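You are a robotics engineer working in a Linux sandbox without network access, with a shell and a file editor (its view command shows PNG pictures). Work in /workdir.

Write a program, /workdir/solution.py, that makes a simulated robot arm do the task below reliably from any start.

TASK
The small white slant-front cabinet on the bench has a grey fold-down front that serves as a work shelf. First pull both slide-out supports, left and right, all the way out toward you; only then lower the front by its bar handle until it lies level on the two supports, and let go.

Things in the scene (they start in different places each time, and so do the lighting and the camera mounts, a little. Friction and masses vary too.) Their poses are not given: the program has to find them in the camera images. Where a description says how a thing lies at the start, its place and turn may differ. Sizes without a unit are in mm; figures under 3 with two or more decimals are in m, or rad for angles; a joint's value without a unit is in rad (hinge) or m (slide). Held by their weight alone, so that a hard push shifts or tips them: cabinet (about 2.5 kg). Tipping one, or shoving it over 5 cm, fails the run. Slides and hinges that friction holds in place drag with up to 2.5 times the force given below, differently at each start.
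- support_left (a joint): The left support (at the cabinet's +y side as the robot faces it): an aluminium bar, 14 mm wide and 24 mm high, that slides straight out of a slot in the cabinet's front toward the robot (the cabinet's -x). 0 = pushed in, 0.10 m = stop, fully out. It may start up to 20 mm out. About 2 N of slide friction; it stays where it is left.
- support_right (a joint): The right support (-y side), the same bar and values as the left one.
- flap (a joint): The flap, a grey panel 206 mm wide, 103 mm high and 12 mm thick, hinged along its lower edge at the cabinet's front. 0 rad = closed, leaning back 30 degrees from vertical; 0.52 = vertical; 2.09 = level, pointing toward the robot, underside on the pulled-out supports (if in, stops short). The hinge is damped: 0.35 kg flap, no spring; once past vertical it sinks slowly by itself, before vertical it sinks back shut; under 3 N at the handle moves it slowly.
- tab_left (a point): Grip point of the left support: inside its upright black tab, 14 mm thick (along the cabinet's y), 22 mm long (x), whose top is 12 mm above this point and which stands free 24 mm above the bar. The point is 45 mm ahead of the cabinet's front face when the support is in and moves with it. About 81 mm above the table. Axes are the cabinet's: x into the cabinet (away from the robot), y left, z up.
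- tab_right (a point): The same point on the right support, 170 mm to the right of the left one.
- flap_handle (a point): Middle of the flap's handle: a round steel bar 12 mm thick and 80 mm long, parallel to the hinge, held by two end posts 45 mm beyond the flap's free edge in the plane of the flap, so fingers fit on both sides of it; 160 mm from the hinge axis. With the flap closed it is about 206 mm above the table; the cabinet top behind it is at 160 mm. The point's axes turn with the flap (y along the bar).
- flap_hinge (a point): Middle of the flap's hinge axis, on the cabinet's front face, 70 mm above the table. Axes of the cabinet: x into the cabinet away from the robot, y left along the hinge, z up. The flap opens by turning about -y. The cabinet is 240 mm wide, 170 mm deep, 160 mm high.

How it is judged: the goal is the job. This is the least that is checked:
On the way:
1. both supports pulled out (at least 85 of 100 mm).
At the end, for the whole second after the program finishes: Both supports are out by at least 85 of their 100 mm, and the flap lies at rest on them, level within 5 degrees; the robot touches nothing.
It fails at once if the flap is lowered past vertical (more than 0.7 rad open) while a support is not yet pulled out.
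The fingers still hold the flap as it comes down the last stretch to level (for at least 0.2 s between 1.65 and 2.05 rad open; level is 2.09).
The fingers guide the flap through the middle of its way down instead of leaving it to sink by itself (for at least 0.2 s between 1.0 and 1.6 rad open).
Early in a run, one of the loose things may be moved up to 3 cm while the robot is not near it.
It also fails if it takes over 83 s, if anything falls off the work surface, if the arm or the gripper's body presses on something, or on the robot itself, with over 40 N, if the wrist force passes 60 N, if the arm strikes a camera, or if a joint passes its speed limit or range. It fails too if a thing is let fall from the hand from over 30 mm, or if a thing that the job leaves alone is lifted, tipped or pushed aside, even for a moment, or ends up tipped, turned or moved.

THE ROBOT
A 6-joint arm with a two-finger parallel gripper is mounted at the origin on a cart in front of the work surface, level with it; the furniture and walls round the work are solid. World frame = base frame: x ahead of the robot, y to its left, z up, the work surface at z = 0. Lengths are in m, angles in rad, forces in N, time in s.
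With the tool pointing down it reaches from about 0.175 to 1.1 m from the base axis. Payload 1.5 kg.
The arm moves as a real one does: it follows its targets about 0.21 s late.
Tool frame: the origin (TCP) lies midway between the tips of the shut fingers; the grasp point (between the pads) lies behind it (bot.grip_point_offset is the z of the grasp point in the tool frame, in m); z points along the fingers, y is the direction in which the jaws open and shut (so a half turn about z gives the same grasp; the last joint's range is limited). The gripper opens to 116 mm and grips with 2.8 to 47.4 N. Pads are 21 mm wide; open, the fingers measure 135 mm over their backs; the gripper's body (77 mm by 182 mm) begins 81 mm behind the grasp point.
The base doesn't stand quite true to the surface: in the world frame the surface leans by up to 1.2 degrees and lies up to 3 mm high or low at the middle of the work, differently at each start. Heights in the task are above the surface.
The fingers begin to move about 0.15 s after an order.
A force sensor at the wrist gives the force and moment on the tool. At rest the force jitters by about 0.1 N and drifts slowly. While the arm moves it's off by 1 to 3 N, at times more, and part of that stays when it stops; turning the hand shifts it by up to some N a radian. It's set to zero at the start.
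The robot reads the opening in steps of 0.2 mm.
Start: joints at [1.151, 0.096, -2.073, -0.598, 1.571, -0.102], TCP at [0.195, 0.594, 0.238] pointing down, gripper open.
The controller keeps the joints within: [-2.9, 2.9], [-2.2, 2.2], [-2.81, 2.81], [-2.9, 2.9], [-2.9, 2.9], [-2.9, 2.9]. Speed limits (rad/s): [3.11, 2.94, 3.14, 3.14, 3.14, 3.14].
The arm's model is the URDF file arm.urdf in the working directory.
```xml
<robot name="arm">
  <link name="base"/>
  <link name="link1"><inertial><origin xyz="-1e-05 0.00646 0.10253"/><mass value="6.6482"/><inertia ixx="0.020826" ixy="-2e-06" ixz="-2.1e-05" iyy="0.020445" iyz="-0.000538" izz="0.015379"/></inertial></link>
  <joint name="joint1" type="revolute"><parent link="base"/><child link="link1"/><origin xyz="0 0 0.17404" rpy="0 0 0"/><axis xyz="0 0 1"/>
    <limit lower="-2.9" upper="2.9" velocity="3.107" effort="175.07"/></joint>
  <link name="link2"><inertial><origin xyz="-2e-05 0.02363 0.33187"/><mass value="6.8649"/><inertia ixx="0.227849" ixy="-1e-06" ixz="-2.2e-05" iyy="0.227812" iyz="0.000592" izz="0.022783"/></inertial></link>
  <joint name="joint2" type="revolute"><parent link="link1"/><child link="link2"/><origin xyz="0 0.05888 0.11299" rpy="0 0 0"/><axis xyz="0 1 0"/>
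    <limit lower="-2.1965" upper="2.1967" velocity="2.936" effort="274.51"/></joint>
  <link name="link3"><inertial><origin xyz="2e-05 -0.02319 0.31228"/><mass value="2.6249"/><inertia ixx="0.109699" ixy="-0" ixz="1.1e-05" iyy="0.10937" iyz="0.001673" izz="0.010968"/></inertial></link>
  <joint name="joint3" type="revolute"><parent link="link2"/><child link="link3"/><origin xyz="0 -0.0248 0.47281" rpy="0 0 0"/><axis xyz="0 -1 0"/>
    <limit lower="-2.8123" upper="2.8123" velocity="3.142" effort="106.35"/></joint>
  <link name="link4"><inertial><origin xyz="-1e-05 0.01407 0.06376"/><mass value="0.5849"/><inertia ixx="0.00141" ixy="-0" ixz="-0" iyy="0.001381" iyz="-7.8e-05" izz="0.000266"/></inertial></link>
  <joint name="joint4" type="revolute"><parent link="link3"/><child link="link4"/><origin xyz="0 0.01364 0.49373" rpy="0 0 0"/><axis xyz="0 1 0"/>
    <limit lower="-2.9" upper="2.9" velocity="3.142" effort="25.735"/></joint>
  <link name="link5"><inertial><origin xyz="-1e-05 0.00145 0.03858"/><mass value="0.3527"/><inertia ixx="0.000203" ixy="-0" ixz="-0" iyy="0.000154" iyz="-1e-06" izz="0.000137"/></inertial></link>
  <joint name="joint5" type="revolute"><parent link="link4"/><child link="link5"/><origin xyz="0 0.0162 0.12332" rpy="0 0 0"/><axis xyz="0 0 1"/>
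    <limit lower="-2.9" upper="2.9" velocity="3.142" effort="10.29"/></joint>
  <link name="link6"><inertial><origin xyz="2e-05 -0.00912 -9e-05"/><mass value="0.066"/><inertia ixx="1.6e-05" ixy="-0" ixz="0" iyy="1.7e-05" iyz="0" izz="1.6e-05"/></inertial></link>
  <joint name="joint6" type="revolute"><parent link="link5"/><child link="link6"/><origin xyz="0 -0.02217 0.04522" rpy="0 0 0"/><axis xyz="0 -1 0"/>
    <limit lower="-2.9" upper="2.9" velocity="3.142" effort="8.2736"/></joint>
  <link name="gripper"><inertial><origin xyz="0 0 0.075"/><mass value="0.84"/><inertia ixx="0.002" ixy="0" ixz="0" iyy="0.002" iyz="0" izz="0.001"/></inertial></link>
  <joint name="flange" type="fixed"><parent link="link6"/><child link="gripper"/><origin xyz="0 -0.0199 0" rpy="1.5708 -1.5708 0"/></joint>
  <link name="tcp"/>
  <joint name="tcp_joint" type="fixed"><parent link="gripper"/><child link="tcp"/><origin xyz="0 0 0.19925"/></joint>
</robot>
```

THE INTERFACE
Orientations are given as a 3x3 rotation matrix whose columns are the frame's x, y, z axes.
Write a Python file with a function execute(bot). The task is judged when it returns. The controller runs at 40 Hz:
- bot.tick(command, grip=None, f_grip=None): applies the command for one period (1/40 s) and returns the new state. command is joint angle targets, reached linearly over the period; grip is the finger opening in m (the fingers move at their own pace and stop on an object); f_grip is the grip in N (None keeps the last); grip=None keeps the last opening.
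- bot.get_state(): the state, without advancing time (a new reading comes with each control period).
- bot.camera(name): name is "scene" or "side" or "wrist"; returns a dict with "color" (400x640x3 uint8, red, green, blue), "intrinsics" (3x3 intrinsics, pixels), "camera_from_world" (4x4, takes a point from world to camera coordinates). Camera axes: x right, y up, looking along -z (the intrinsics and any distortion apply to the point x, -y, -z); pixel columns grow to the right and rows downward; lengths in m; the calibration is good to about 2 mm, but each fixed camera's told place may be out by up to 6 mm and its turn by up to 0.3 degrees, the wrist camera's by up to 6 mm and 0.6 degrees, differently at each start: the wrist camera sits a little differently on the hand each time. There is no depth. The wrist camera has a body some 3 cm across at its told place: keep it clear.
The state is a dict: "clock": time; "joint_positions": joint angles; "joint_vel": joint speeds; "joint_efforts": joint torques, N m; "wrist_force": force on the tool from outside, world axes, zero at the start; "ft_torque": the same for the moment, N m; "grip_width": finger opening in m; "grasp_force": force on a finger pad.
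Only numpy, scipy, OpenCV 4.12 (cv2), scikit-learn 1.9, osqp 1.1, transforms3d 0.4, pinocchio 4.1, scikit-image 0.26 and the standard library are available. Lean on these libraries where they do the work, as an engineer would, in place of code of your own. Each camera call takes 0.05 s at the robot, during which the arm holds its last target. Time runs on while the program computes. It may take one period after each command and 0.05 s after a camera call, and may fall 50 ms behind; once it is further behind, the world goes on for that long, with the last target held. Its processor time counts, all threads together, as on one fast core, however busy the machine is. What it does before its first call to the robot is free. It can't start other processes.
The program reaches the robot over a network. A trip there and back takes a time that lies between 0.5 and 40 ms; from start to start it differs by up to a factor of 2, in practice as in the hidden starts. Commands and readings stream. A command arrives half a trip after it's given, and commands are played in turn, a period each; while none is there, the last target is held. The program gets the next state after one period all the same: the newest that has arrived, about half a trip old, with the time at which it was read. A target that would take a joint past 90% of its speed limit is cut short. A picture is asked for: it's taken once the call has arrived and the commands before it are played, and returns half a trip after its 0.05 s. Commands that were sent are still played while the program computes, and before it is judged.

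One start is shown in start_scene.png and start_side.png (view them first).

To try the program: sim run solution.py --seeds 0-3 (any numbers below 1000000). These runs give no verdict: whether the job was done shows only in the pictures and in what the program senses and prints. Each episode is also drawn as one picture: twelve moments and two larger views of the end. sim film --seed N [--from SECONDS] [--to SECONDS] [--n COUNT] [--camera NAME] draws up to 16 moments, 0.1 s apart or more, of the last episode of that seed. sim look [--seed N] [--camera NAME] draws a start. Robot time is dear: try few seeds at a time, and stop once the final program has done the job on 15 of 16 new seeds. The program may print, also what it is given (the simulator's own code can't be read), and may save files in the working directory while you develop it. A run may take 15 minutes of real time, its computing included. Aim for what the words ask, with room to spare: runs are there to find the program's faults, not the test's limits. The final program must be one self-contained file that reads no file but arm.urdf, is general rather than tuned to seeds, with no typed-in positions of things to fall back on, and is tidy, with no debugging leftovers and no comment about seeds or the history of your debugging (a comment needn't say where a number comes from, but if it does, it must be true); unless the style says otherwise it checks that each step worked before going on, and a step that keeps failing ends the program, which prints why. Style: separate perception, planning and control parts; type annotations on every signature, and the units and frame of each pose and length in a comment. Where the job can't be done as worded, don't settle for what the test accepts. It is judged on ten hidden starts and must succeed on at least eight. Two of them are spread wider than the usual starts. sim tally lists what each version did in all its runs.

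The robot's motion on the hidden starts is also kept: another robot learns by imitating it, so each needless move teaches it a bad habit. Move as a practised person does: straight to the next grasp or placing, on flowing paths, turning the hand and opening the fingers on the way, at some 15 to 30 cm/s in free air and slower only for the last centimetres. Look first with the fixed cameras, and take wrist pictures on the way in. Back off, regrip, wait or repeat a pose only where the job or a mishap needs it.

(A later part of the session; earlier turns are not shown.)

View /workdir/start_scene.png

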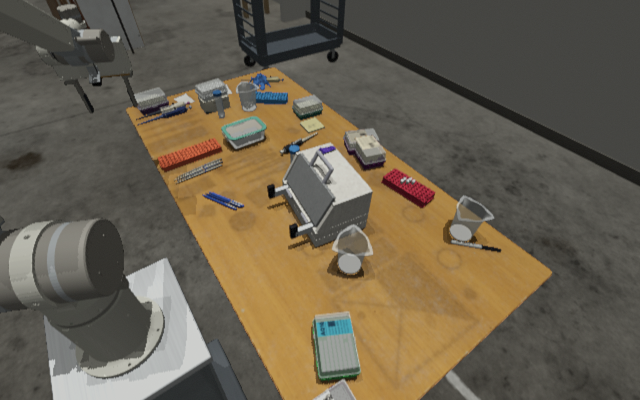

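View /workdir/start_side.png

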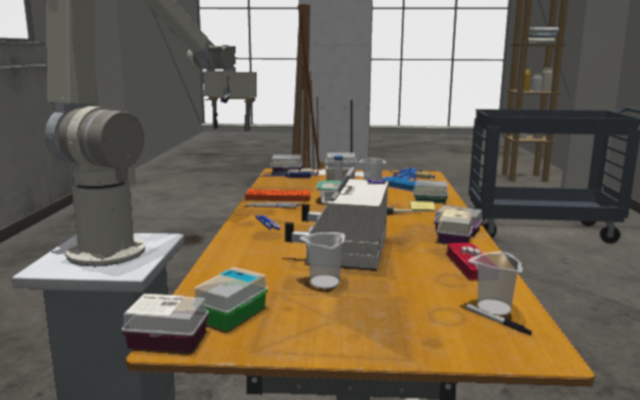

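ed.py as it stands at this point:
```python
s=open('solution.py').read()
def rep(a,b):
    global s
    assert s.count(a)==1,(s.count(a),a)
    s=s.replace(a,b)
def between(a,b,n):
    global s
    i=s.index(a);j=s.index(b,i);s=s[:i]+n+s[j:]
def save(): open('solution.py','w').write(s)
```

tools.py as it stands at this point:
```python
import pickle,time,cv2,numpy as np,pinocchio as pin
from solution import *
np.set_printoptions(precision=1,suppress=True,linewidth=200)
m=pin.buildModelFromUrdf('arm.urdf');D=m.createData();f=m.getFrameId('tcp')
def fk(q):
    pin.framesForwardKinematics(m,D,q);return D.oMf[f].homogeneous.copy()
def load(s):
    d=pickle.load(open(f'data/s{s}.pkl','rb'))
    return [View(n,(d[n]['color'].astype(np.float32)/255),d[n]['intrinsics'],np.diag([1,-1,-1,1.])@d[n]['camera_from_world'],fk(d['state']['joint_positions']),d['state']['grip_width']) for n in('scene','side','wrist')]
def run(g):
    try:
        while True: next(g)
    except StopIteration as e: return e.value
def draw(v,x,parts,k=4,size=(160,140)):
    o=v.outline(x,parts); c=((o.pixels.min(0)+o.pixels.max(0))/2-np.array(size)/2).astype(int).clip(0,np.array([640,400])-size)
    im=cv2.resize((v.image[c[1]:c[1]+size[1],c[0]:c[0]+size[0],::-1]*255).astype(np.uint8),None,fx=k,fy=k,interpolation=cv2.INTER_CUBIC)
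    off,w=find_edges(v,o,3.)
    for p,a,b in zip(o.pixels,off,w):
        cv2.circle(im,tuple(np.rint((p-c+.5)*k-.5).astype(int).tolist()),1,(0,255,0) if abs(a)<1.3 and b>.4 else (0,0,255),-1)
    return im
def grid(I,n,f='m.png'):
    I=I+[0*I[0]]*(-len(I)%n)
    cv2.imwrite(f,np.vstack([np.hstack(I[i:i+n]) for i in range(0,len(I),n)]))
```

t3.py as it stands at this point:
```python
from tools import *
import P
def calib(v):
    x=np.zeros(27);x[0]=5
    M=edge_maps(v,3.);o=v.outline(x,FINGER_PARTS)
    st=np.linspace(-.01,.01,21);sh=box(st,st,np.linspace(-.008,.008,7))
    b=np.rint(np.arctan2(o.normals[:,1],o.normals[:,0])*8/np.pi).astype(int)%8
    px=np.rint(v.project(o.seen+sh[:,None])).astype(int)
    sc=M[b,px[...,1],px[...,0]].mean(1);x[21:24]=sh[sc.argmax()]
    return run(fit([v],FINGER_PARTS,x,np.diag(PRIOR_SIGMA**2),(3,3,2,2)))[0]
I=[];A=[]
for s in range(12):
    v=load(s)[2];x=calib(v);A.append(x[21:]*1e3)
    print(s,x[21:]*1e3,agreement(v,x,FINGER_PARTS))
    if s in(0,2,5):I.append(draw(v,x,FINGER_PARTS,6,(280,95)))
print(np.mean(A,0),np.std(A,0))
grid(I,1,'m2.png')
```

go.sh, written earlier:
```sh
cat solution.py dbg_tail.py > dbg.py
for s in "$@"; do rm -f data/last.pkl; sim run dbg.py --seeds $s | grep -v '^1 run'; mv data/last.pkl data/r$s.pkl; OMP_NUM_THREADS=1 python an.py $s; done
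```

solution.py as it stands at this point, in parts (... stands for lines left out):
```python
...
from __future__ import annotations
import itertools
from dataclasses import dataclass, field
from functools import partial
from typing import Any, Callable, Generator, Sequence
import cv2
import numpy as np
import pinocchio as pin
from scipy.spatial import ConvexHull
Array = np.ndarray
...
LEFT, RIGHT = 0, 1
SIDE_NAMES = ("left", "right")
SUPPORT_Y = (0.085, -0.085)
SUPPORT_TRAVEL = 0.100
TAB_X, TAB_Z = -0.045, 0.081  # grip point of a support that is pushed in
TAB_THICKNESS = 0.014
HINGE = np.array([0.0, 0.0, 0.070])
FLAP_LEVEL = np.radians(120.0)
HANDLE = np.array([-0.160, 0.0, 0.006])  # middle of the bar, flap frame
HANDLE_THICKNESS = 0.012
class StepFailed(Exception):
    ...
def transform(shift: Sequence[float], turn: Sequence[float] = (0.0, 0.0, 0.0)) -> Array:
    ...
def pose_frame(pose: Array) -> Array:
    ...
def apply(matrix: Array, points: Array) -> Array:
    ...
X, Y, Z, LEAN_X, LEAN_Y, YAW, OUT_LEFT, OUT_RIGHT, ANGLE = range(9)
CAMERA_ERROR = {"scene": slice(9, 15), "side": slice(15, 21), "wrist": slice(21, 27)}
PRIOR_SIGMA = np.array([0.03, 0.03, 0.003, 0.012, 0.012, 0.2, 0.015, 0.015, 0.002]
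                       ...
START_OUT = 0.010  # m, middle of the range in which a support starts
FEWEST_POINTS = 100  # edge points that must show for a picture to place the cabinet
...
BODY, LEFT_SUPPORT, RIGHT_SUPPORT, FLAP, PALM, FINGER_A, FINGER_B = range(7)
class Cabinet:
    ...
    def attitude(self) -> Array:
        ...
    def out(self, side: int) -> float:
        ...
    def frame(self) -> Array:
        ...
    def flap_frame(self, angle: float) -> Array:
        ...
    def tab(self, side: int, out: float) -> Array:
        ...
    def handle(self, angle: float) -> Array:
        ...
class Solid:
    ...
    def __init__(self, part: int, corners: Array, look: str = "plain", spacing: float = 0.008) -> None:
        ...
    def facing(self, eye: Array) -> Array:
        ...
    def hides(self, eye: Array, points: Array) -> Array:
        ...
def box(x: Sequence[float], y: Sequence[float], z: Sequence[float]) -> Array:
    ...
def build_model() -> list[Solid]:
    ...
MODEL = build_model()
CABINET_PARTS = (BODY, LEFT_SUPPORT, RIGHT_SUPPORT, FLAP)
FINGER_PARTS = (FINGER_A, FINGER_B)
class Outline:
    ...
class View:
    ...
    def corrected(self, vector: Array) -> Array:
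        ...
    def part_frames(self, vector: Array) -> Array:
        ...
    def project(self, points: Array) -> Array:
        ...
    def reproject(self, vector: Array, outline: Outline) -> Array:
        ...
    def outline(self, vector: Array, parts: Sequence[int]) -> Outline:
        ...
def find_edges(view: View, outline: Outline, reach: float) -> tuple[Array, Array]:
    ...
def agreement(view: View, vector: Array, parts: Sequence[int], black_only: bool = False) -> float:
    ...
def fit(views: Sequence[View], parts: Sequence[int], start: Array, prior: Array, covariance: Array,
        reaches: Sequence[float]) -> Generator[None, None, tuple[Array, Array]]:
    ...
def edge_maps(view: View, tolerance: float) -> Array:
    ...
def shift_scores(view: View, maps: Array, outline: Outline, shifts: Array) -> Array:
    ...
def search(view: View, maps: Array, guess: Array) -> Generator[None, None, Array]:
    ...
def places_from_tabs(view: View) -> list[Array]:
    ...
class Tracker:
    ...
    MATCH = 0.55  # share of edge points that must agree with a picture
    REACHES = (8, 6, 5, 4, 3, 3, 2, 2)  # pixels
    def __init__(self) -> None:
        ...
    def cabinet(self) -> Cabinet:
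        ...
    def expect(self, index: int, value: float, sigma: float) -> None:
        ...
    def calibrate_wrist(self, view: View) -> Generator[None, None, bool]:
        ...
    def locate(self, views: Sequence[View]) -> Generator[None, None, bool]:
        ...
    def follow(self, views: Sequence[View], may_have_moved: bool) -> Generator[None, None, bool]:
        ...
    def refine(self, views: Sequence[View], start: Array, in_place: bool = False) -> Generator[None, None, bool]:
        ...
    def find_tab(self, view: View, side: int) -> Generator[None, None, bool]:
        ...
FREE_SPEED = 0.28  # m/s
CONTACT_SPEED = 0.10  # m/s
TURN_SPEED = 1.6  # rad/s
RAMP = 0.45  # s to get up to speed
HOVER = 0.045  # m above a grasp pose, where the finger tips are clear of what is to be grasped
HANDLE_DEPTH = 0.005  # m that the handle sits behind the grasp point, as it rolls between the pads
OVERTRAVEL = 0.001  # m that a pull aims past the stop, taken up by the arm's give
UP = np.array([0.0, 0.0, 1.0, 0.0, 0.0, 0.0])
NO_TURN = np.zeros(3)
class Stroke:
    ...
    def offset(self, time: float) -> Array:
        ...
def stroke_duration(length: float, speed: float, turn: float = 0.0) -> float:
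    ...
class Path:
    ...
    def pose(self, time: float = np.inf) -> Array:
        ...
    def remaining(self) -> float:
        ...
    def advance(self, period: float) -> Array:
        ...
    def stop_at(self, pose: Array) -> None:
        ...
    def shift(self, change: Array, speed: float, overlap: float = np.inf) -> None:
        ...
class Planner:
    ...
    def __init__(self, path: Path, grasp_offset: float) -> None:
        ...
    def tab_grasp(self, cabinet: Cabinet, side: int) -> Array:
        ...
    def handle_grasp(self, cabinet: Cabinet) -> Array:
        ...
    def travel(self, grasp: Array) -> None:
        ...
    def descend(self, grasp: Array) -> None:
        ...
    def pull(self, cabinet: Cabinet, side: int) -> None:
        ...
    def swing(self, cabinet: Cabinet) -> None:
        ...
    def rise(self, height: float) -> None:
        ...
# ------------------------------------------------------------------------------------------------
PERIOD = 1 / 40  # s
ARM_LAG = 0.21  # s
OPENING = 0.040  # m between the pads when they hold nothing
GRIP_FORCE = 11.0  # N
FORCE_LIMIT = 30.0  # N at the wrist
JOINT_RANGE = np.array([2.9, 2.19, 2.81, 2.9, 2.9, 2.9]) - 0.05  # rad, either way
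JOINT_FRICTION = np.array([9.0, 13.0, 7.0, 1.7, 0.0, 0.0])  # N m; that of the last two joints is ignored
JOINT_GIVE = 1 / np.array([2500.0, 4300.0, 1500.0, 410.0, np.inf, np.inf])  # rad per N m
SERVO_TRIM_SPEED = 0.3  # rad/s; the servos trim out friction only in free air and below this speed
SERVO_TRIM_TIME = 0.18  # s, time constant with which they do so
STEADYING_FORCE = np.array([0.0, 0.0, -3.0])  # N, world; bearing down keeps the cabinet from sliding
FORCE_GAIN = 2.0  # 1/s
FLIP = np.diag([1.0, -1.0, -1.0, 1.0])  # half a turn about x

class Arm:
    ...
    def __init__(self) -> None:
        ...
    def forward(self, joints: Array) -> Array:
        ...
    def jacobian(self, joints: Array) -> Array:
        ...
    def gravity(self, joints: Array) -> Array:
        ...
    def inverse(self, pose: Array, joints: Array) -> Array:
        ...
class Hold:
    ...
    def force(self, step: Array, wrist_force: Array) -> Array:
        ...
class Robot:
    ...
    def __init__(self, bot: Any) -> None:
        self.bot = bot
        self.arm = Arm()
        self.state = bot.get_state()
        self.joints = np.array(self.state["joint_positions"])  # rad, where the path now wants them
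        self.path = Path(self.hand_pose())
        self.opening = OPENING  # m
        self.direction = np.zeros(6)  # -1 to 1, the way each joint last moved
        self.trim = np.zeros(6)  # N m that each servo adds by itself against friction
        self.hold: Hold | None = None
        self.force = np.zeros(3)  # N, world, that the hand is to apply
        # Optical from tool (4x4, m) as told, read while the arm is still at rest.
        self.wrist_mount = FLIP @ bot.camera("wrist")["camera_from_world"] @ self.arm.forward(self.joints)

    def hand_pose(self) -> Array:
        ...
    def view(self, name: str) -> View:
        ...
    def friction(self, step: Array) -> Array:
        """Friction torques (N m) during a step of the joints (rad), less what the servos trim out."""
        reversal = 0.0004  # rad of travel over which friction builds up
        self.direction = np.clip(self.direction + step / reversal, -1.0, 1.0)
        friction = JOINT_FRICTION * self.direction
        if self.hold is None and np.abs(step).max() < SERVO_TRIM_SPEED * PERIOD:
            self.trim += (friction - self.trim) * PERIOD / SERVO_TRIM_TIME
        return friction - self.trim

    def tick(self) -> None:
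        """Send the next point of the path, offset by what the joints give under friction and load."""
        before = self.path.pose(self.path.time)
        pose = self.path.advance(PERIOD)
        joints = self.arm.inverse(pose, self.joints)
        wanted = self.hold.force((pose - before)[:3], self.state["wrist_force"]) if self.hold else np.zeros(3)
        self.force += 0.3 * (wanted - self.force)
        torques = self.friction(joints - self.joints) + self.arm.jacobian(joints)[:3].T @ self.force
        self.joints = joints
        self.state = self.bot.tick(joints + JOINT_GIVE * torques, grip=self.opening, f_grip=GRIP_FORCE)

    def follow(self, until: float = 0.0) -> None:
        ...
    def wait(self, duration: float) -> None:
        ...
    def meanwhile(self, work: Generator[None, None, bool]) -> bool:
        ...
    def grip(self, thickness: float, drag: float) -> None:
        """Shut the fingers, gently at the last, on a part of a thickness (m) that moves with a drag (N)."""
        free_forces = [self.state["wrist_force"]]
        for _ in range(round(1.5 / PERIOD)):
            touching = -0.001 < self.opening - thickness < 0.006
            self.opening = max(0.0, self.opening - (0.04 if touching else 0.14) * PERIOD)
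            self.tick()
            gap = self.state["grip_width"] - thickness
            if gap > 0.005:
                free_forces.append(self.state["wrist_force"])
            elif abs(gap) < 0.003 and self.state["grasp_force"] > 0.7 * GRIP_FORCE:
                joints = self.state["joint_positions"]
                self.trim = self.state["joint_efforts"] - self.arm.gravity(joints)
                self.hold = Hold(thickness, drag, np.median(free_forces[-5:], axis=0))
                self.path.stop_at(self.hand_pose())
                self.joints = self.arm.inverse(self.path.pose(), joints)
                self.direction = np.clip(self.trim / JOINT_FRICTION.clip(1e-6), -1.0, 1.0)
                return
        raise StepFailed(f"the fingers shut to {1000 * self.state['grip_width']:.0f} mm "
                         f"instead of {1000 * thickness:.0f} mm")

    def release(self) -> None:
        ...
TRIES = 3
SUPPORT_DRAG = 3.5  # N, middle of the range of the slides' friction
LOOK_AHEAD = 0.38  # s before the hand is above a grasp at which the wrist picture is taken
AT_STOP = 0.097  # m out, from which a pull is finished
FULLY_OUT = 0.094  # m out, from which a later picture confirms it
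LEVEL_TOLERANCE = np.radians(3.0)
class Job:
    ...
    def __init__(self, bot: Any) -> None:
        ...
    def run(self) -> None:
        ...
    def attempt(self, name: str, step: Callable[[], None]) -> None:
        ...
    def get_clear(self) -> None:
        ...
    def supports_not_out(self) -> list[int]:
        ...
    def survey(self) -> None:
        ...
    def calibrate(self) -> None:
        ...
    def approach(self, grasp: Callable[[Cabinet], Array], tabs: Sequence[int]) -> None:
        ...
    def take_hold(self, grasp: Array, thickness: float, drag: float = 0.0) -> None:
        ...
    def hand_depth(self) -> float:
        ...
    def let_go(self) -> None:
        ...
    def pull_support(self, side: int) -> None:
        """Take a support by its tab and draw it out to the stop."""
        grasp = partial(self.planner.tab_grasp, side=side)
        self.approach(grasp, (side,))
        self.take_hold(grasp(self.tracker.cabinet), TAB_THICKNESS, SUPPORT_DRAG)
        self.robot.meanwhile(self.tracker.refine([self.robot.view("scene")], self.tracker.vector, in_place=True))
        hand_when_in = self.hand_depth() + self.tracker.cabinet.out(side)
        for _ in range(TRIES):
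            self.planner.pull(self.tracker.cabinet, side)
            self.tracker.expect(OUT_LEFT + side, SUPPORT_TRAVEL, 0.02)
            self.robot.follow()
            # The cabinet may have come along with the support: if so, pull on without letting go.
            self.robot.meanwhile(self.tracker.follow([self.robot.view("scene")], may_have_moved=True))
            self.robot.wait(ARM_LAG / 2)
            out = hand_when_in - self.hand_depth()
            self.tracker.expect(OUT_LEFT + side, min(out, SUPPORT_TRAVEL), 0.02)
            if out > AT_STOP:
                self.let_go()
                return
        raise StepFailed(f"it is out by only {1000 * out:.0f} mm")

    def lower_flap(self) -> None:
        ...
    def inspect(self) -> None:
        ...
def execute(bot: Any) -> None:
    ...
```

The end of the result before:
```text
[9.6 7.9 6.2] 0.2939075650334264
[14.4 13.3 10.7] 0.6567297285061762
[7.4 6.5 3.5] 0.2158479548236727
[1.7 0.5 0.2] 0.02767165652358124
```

```bash
cd /workdir; python - <<'E'
from ed import *
rep("[9.0, 13.0, 7.0, 1.7, 0.0, 0.0])  # N m; that of the last two joints is ignored","[9.6, 14.3, 7.4, 1.7])  # N m, in the four joints that place the hand")
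rep("JOINT_GIVE = 1 / np.array([2500.0, 4300.0, 1500.0, 410.0, np.inf, np.inf])  # rad per N m","JOINT_STIFFNESS = np.array([2500.0, 4300.0, 1500.0, 410.0])  # N m/rad, of their servos")
rep("self.direction = np.zeros(6)  # -1 to 1, the way each joint last moved","self.command = self.joints  # rad, the targets last sent\n        self.direction = np.zeros(4)  # -1 to 1, the way each of the first four joints last moved")
rep("self.trim = np.zeros(6)  # N m that each servo adds by itself","self.trim = np.zeros(4)  # N m that their servos add by themselves")
rep("self.direction + step / reversal","self.direction + step[:4] / reversal")
rep("jacobian(joints)[:3].T","jacobian(joints)[:3, :4].T")
rep('''        self.joints = joints
        self.state = self.bot.tick(joints + JOINT_GIVE * torques,''','''        self.joints, self.command = joints, joints + np.r_[torques / JOINT_STIFFNESS, 0.0, 0.0]
        self.state = self.bot.tick(self.command,''')
between('''                joints = self.state["joint_positions"]
''','''                return
''','''                self.hold = Hold(thickness, drag, np.median(free_forces[-5:], axis=0))
                self.measure_trim()
''')
rep('''    def tick(self)''','''    def measure_trim(self) -> None:
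        """With the arm at rest, read the servos' trim and the joints' friction from the joint torques."""
        joints = self.state["joint_positions"]
        torques = (self.state["joint_efforts"] - self.arm.gravity(joints))[:4]
        self.trim = torques - JOINT_STIFFNESS * (self.command - joints)[:4]
        self.direction = np.clip(torques / JOINT_FRICTION, -1.0, 1.0)

    def tick(self)''')
rep("self.robot.wait(ARM_LAG / 2)","self.robot.wait(ARM_LAG / 4)")
save()
E
sh go.sh 9; cp m2.png a2.png; cp m.png a.png; sh go.sh 0 5
```

View /workdir/a2.png

View /workdir/a.png

```text
seed 9: ran (20.82 s, 0.3 s of it while the program computed)
  peaks (forces smoothed over 0.04 s; joint_speed as a share of its limit): {'wrist_N': 13.69, 'joint_speed': 0.39}
  printed:
    checking the supports: the wrist camera does not show the right tab
    Done: the supports are out by 100.7 and 99.5 mm and the flap is 0.1 degrees from level.
seed 9 drawn, picture: /workdir/pics/film_17_9.png
    0.0 True [567.4  47.9  -0.5   9.9   1.7 615.6   7.1  13.8  -0. ] [0.88, 0.78] tabs [1.0, 1.0] flap [0.78, 0.61] 419
    3.0 True [572.8  44.2  -7.1   7.9   1.9 615.2   6.7  14.4  -0.2] [0.85] tabs [0.96, 1.0] flap [0.81] 255
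    4.3 True [572.8  44.2  -7.1   7.3   1.1 615.1   6.7  14.4  -0.3] [0.85] tabs [0.83, 1.0] flap [0.71] 329
    5.8 True [572.7  43.8  -6.9   7.7   0.4 617.7  94.8  14.5  -0.4] [0.86] tabs [0.74, 1.0] flap [0.77] 354
    6.2 True [572.7  43.6  -6.7   7.9  -0.  619.   99.8  14.5  -0.5] [0.88] tabs [0.95, 1.0] flap [0.8] 356
    7.7 True [573.4  43.1  -7.4   6.5   0.4 623.3 100.7  14.6  -0.3] [0.85] tabs [0.96, 0.9] flap [0.76] 253
    9.0 True [573.4  43.1  -7.4   5.9  -0.1 623.9 100.9  14.6  -0.4] [0.64] tabs [0.86, 0.84] flap [0.54] 330
   10.4 True [573.   42.7  -7.3   6.1  -0.2 627.7 100.9 100.9  -0.4] [0.65] tabs [0.0, 0.81] flap [0.64] 321
   12.3 True [573.   45.2  -8.4   4.4   0.8 636.  100.9  98.6  -0.6] [0.87] tabs [0.89, 0.0] flap [0.8] 318
   13.0 True [571.9  43.6  -9.1   3.    3.5 629.5 100.9  99.4  -0.5] [0.92] tabs [0.78, 1.0] flap [0.89] 346
   19.2 True [ 571.    41.9   -7.3    2.     6.   627.1  100.7   99.5 2093.5] [0.77, 0.86, 0.88] tabs [0.56, 0.75] flap [0.81, 0.86, 0.83] 212
  cam [ 2.1  4.  -8.1  1.8  0.4 -0.2] Fmax [ 7.6  9.8 11.7]
seed 0: ran (19.99 s, 0.24 s of it while the program computed)
  peaks (forces smoothed over 0.04 s; joint_speed as a share of its limit): {'wrist_N': 9.26, 'joint_speed': 0.43}
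  printed:
    Done: the supports are out by 99.8 and 100.7 mm and the flap is 0.3 degrees from level.
seed 0 drawn, picture: /workdir/pics/film_18_0.png
    0.0 True [ 510.  -133.6    0.9   17.9    0.1 -245.8   17.8   11.8   -0.1] [0.94, 0.8] tabs [1.0, 1.0] flap [0.88, 0.62] 430
    3.4 True [ 511.9 -134.7   -6.5   15.7   -3.2 -245.6   18.    11.6    0.5] [0.87] tabs [0.96, 1.0] flap [0.86] 246
    4.7 True [ 511.7 -134.7   -6.4   15.9   -3.4 -246.6   18.    11.7    0.3] [0.92] tabs [0.78, 0.89] flap [0.9] 372
    6.1 True [ 511.4 -134.9   -6.1   16.1   -3.6 -246.5  103.7   11.8    0.1] [0.94] tabs [1.0, 1.0] flap [0.88] 425
    7.7 True [ 512.1 -135.3   -6.6   16.1   -3.  -247.8  100.4   11.6    0.2] [0.89] tabs [1.0, 0.89] flap [1.0] 256
    9.0 True [ 512.2 -135.1   -6.5   15.2   -3.3 -246.1  100.7   11.6    0.1] [0.89] tabs [0.78, 0.0] flap [0.88] 275
   10.4 True [ 512.  -134.7   -6.5   15.4   -3.3 -248.7  100.7  100.     0. ] [0.94] tabs [0.0, 0.0] flap [0.88] 363
   12.2 True [ 511.8 -134.6   -6.5   15.1   -4.  -248.7  100.6   99.5    0.2] [0.87] tabs [0.96, 0.81] flap [0.83] 333
   18.4 True [ 511.1 -135.    -6.1   15.3   -2.8 -250.4   99.8  100.7 2089.4] [0.76, 0.87, 0.8] tabs [0.89, 0.69] flap [0.7, 0.97, 0.91] 210
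  cam [ 2.4  7.  -7.3 -0.6 -5.7 -3. ] Fmax [11.7 10.3  9.8]
seed 5: ran (20.29 s, 0.31 s of it while the program computed)
  peaks (forces smoothed over 0.04 s; joint_speed as a share of its limit): {'wrist_N': 11.36, 'joint_speed': 0.52}
  printed:
    checking the supports: the wrist camera does not show the right tab
    Done: the supports are out by 98.8 and 99.8 mm and the flap is 0.5 degrees from level.
seed 5 drawn, picture: /workdir/pics/film_19_5.png
    0.0 True [ 519.2  103.1    1.2   16.4   -2.9 -369.2    8.5   10.     0.5] [0.94, 0.76] tabs [1.0, 1.0] flap [0.9, 0.78] 420
    2.7 True [ 521.1  107.5   -1.1   15.2   -3.7 -376.2    9.    10.4    0.6] [0.93] tabs [0.96, 1.0] flap [0.95] 248
    4.0 True [ 521.3  107.7   -0.9   16.9   -4.2 -373.1    9.2   10.5    0.8] [0.93] tabs [0.86, 1.0] flap [0.91] 408
    5.5 True [ 521.1  107.7   -0.8   17.3   -4.2 -371.    96.1   10.5    0.8] [0.92] tabs [0.89, 1.0] flap [0.88] 440
    7.0 True [ 521.5  107.6   -0.6   17.4   -3.3 -377.    99.    10.3    1. ] [0.88] tabs [1.0, 0.9] flap [0.86] 248
    8.3 True [ 521.6  107.8   -0.5   17.5   -3.8 -375.2   98.9   10.4    1.1] [0.94] tabs [1.0, 1.0] flap [0.87] 342
    9.8 True [ 521.6  108.    -0.6   17.7   -3.6 -373.3   98.9   95.7    1.1] [0.93] tabs [0.0, 0.89] flap [0.88] 417
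   11.6 True [ 522.   108.5   -0.4   18.1   -4.8 -377.2   99.    99.3    1.6] [0.89] tabs [0.96, 0.0] flap [0.89] 315
   12.5 True [ 521.9  108.7    0.    17.5   -4.9 -376.1   99.1   99.7    1.8] [0.94] tabs [0.89, 1.0] flap [0.91] 358
   18.7 True [ 520.9  107.8   -0.3   17.7   -4.3 -376.6   98.8   99.8 2086.1] [0.74, 0.9, 0.8] tabs [0.56, 0.73] flap [0.79, 0.89, 0.85] 190
  cam [ 1.1 -3.   0.8  0.2  0.4  4.2] Fmax [ 8.3  5.2 10.5]
```

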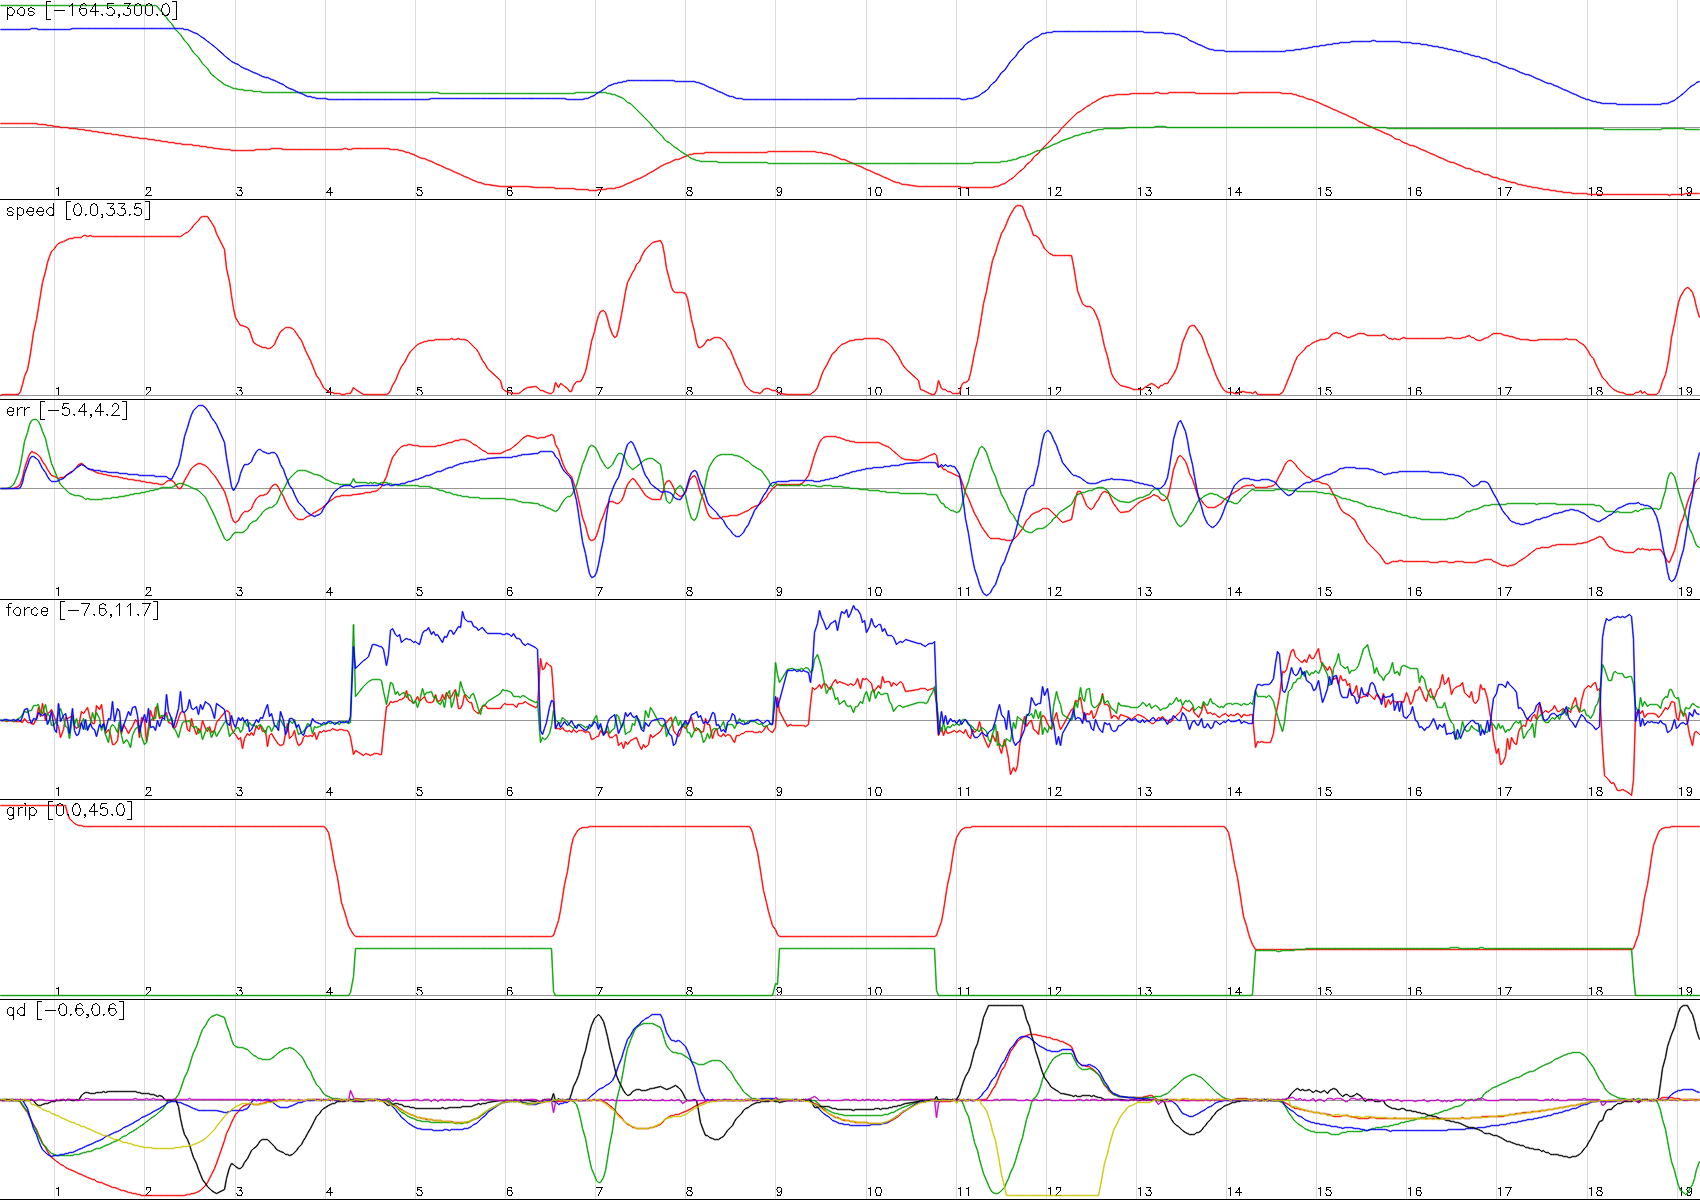

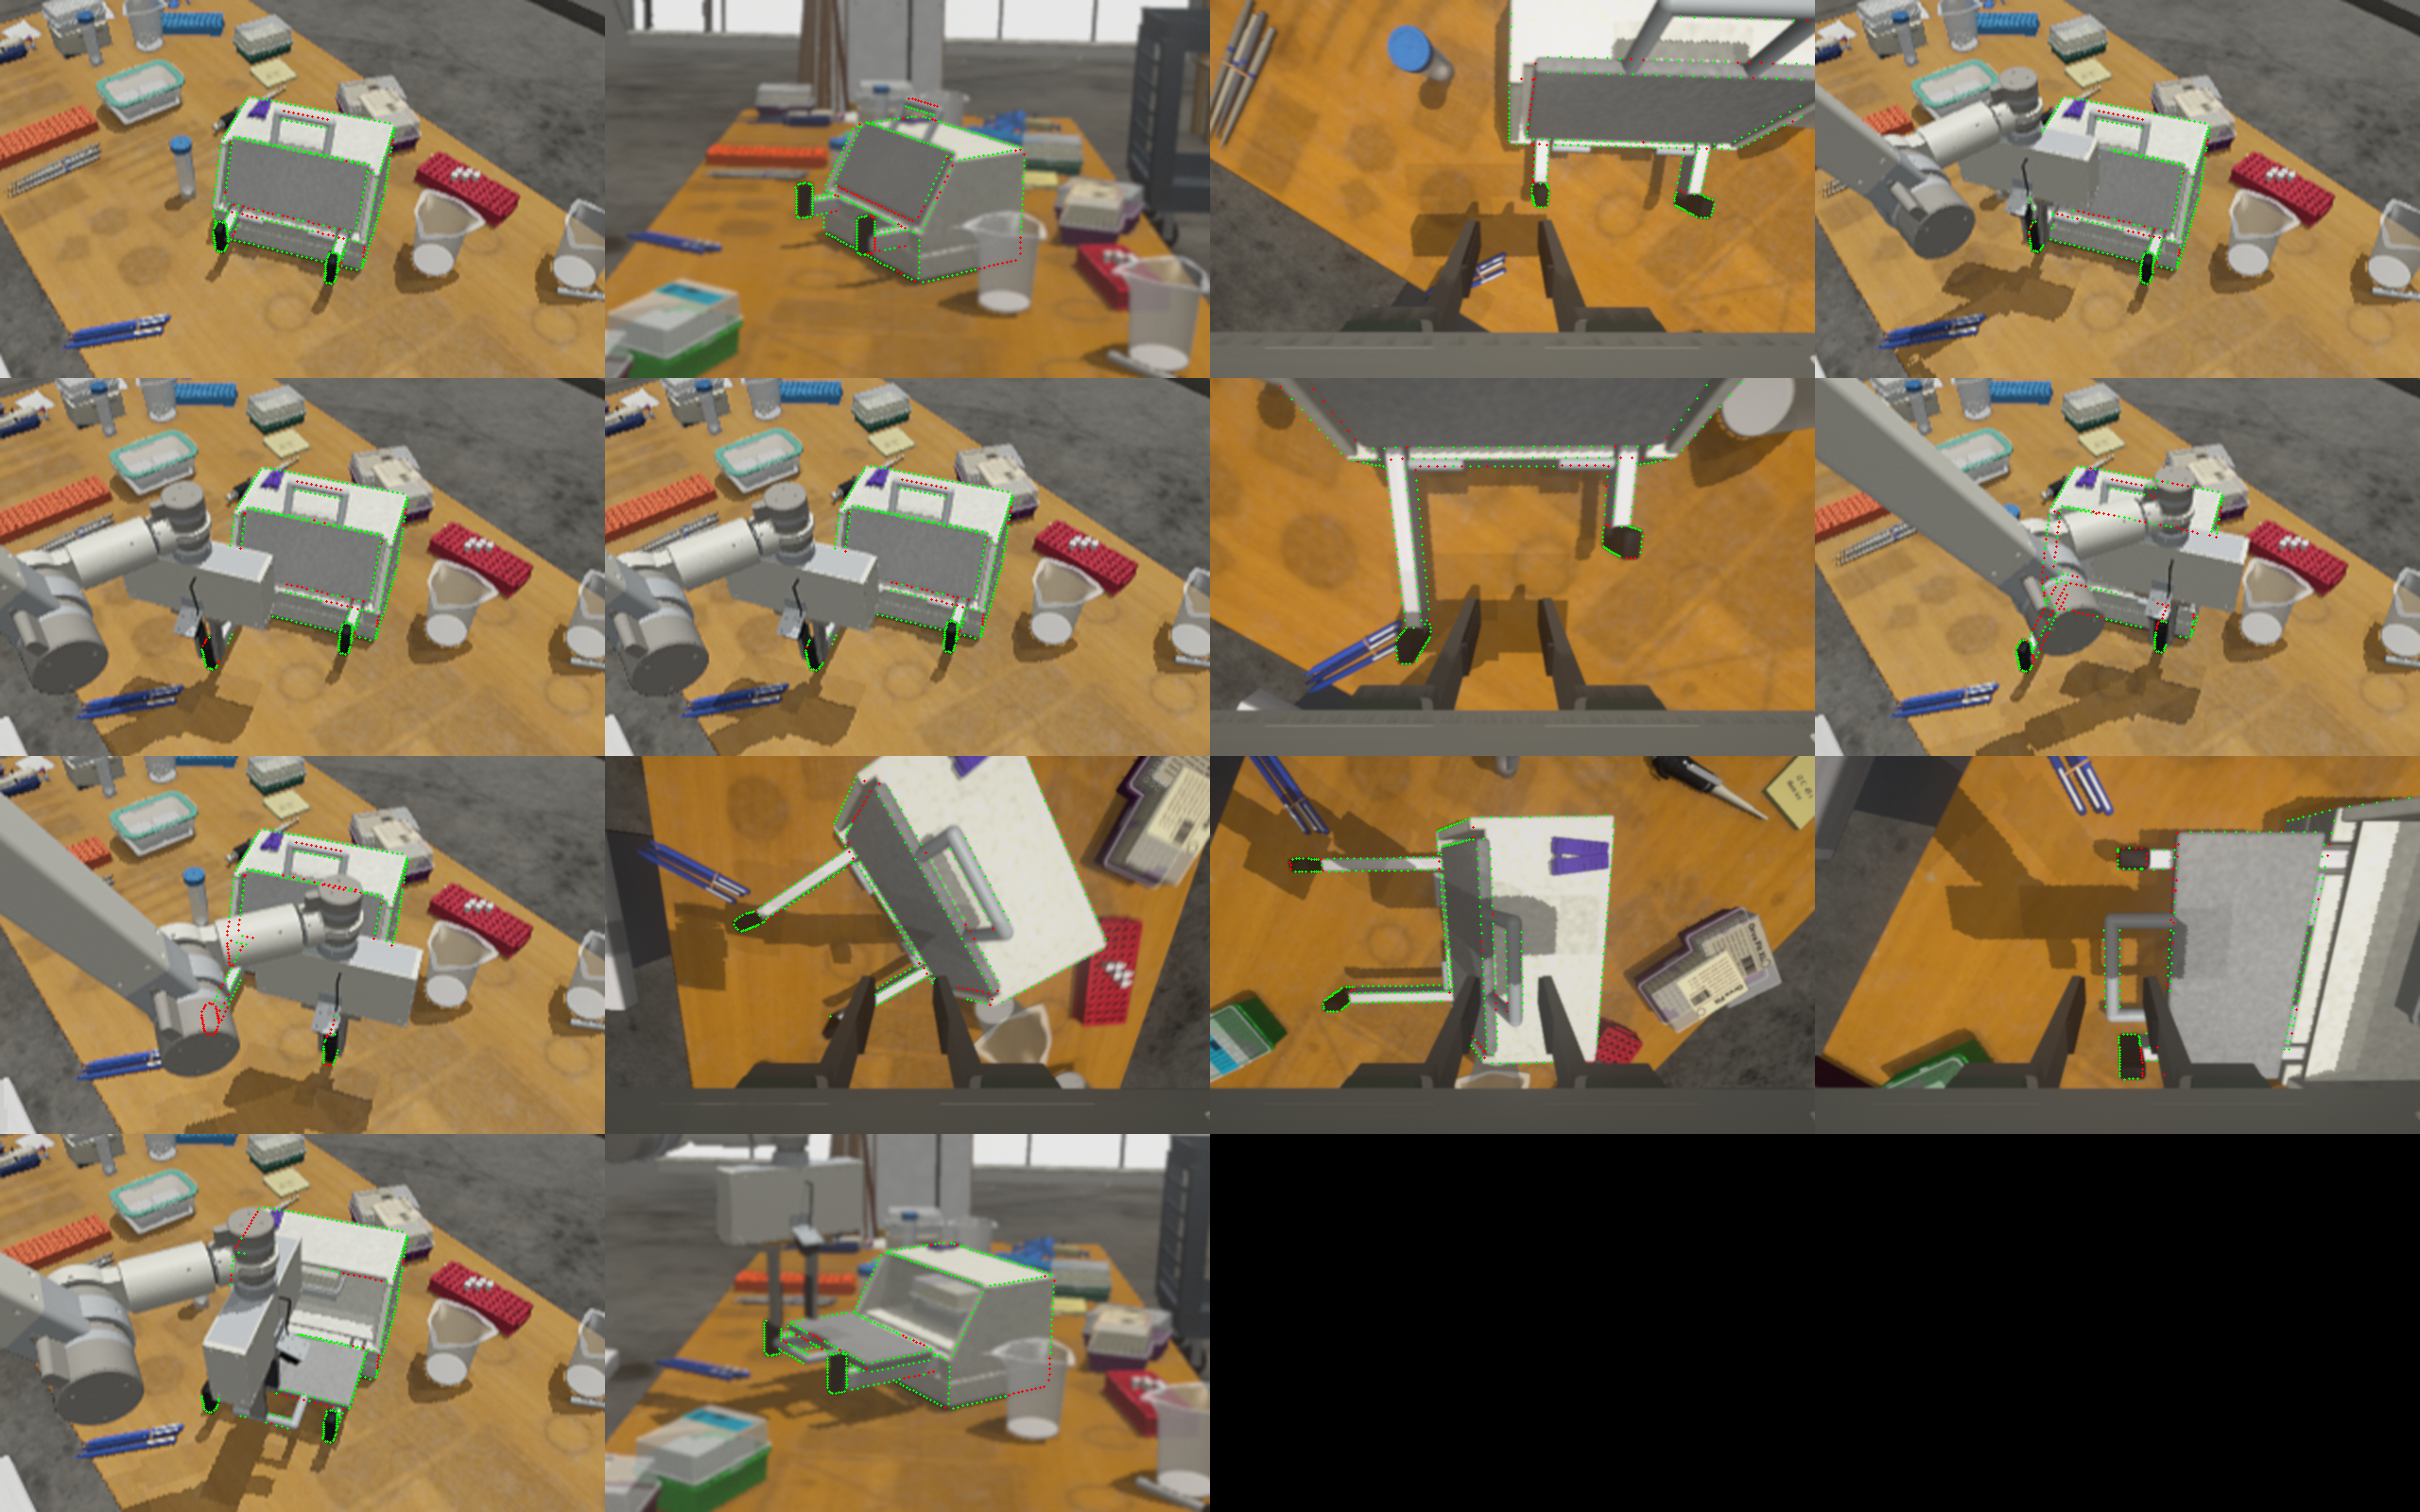

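```bash
cd /workdir; cat > t3.py <<'E'
from tools import *
I=[];A=[]
for s in range(12):
    V=load(s);T=Tracker();run(T.locate(V[:2]));v=V[2];run(T.calibrate_wrist(v));x=T.vector;A.append(x[21:]*1e3)
    off,w=find_edges(v,v.outline(x,FINGER_PARTS),3)
    print(s,x[:6]*1e3,x[21:]*1e3,round(agreement(v,x,FINGER_PARTS),2),np.sqrt(np.average(off**2,weights=w)).round(2))
    if s in(0,9,6):I.append(draw(v,x,FINGER_PARTS,6,(280,95)))
print(np.mean(A,0),np.std(A,0))
grid(I,1,'m2.png')
E
python t3.py
cat > t8.py <<'E'
import sys
from tools import *
for s in sys.argv[1:]:
    log,looks=pickle.load(open(f'data/r{s}.pkl','rb'));c=Cabinet(looks[1][1]);F=np.linalg.inv(transform(c.vector[:3],(0,0,c.vector[5])))
    Q=apply(F,np.array([fk(l[1]['joint_positions'])[:3,3] for l in log]));g=np.array([l[1]['grasp_force']>5 for l in log]);W=np.array([l[1]['wrist_force'] for l in log])@F[:3,:3].T
    for sg in(1,-1):
        k=g&(Q[:,1]*sg>.05)&(Q[:,0]<-.07)&(Q[:,0]>-.14)
        print(s,'lean_y by touch',(-np.polyfit(Q[k,0],Q[k,2],1)[0]*1e3).round(1),'vision',np.array([l[1][4] for l in looks])[[0,1,-1]]*1e3,'dyaw',(np.polyfit(Q[k,0],Q[k,1],1)[0]*1e3).round(1),'F',W[k].mean(0),'Fz',W[k,2].min().round(1),W[k,2].max().round(1))
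    k=g&(abs(Q[:,1])<.05);print('   swing',W[k][4:].min(0),W[k][4:].max(0),'end',W[k][-3])
E
python t8.py 2 9 0 5
```

View /workdir/m2.png

```text
0 [ 510.  -133.6    0.9   17.8    0.2 -245.6] [ 1.7  6.7 -7.5 -2.9 -2.4 -3.8] 0.85 1.02
1 [ 633.3   24.6   -2.6    3.8    9.1 -184.9] [-4.   4.2 -1.  -2.1 -2.7 -2.8] 0.85 0.32
2 [558.5 -35.1  -1.3  18.1 -14.2 146.9] [ 0.2  5.3  1.7 -1.6  2.2  1.9] 0.95 0.4
3 [536.6  39.5  -1.2   1.4 -20.7 266.3] [ 0.   2.1 -3.4 -1.7 -2.5 -3.1] 0.85 0.23
4 [ 550.9    3.3    1.1    4.2    7.9 -172.9] [-0.2  1.1 -2.6 -1.4 -0.1 -3.1] 0.85 0.93
5 [ 519.2  102.9    1.3   16.2   -3.  -369.2] [ 1.  -2.8  0.8  1.3  0.4  1.2] 0.95 0.4
6 [618.6  35.8   1.2   9.5   4.1  86.1] [  1.5   4.5 -10.7  -3.1  -0.5  -2.5] 0.85 1.03
7 [ 550.3   -3.8    0.8   18.2   -6.  -157.4] [-1.7  3.7 -7.4 -2.7 -0.5 -1.3] 0.81 1.05
8 [ 562.1  -34.5   -1.2    1.     4.2 -346.8] [-2.5  4.8 -7.4 -2.8  0.5  2.5] 0.85 0.63
9 [567.3  48.4  -0.5   9.2   0.8 615.2] [ 1.9  3.7 -8.2 -1.1  1.1  0.2] 0.85 0.91
10 [ 577.8   31.6    1.9   13.    10.  -160.6] [-3.9  5.8 -2.9 -2.3 -2.1 -2.6] 0.86 0.97
11 [ 586.6  -32.1   -2.    -5.   -13.3 -170.7] [ 1.2  7.  -3.4 -2.9  2.  -0.4] 0.84 0.84
[-0.4  3.8 -4.3 -1.9 -0.4 -1.1] [2.  2.6 3.7 1.2 1.7 2.1]
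2 lean_y by touch -7.3 vision [-14.  -14.1 -13.7] dyaw 5.1 F [ 3.3 -2.6 -0.9] Fz -4.5 4.1
2 lean_y by touch -7.8 vision [-14.  -14.1 -13.7] dyaw 4.0 F [4.1 0.  3.4] Fz 0.6 7.6
   swing [-6.1 -2.8 -0.9] [5.4 7.  6.3] end [ 0.  -0.1 -0.4]
9 lean_y by touch 11.3 vision [1.7 1.9 6. ] dyaw 10.5 F [1.9 2.2 9.2] Fz 7.7 11.0
9 lean_y by touch 5.4 vision [1.7 1.9 6. ] dyaw 13.9 F [3.7 1.9 9.7] Fz 7.7 11.7
   swing [-7.6 -1.9 -2. ] [ 7.3  7.7 10.7] end [-7.2  4.3 10.6]
0 lean_y by touch 2.0 vision [ 0.1 -3.2 -2.8] dyaw 0.1 F [10.9 -8.9  4.2] Fz 2.8 5.1
0 lean_y by touch 3.3 vision [ 0.1 -3.2 -2.8] dyaw -8.6 F [ 7.8 -3.7  1.9] Fz -2.4 7.4
   swing [-6.8 -3.9 -2.8] [4.9 5.5 9.8] end [-1.  -1.6 -0.4]
5 lean_y by touch 5.9 vision [-2.9 -3.7 -4.3] dyaw 0.5 F [ 6.8 -3.5  6.9] Fz 5.7 8.2
5 lean_y by touch 5.7 vision [-2.9 -3.7 -4.3] dyaw -1.4 F [ 5.7 -3.   6.6] Fz 4.5 9.1
   swing [-5.8 -4.  -1.3] [6.9 1.5 8.1] end [ 0.9 -1.1 -0.9]
```

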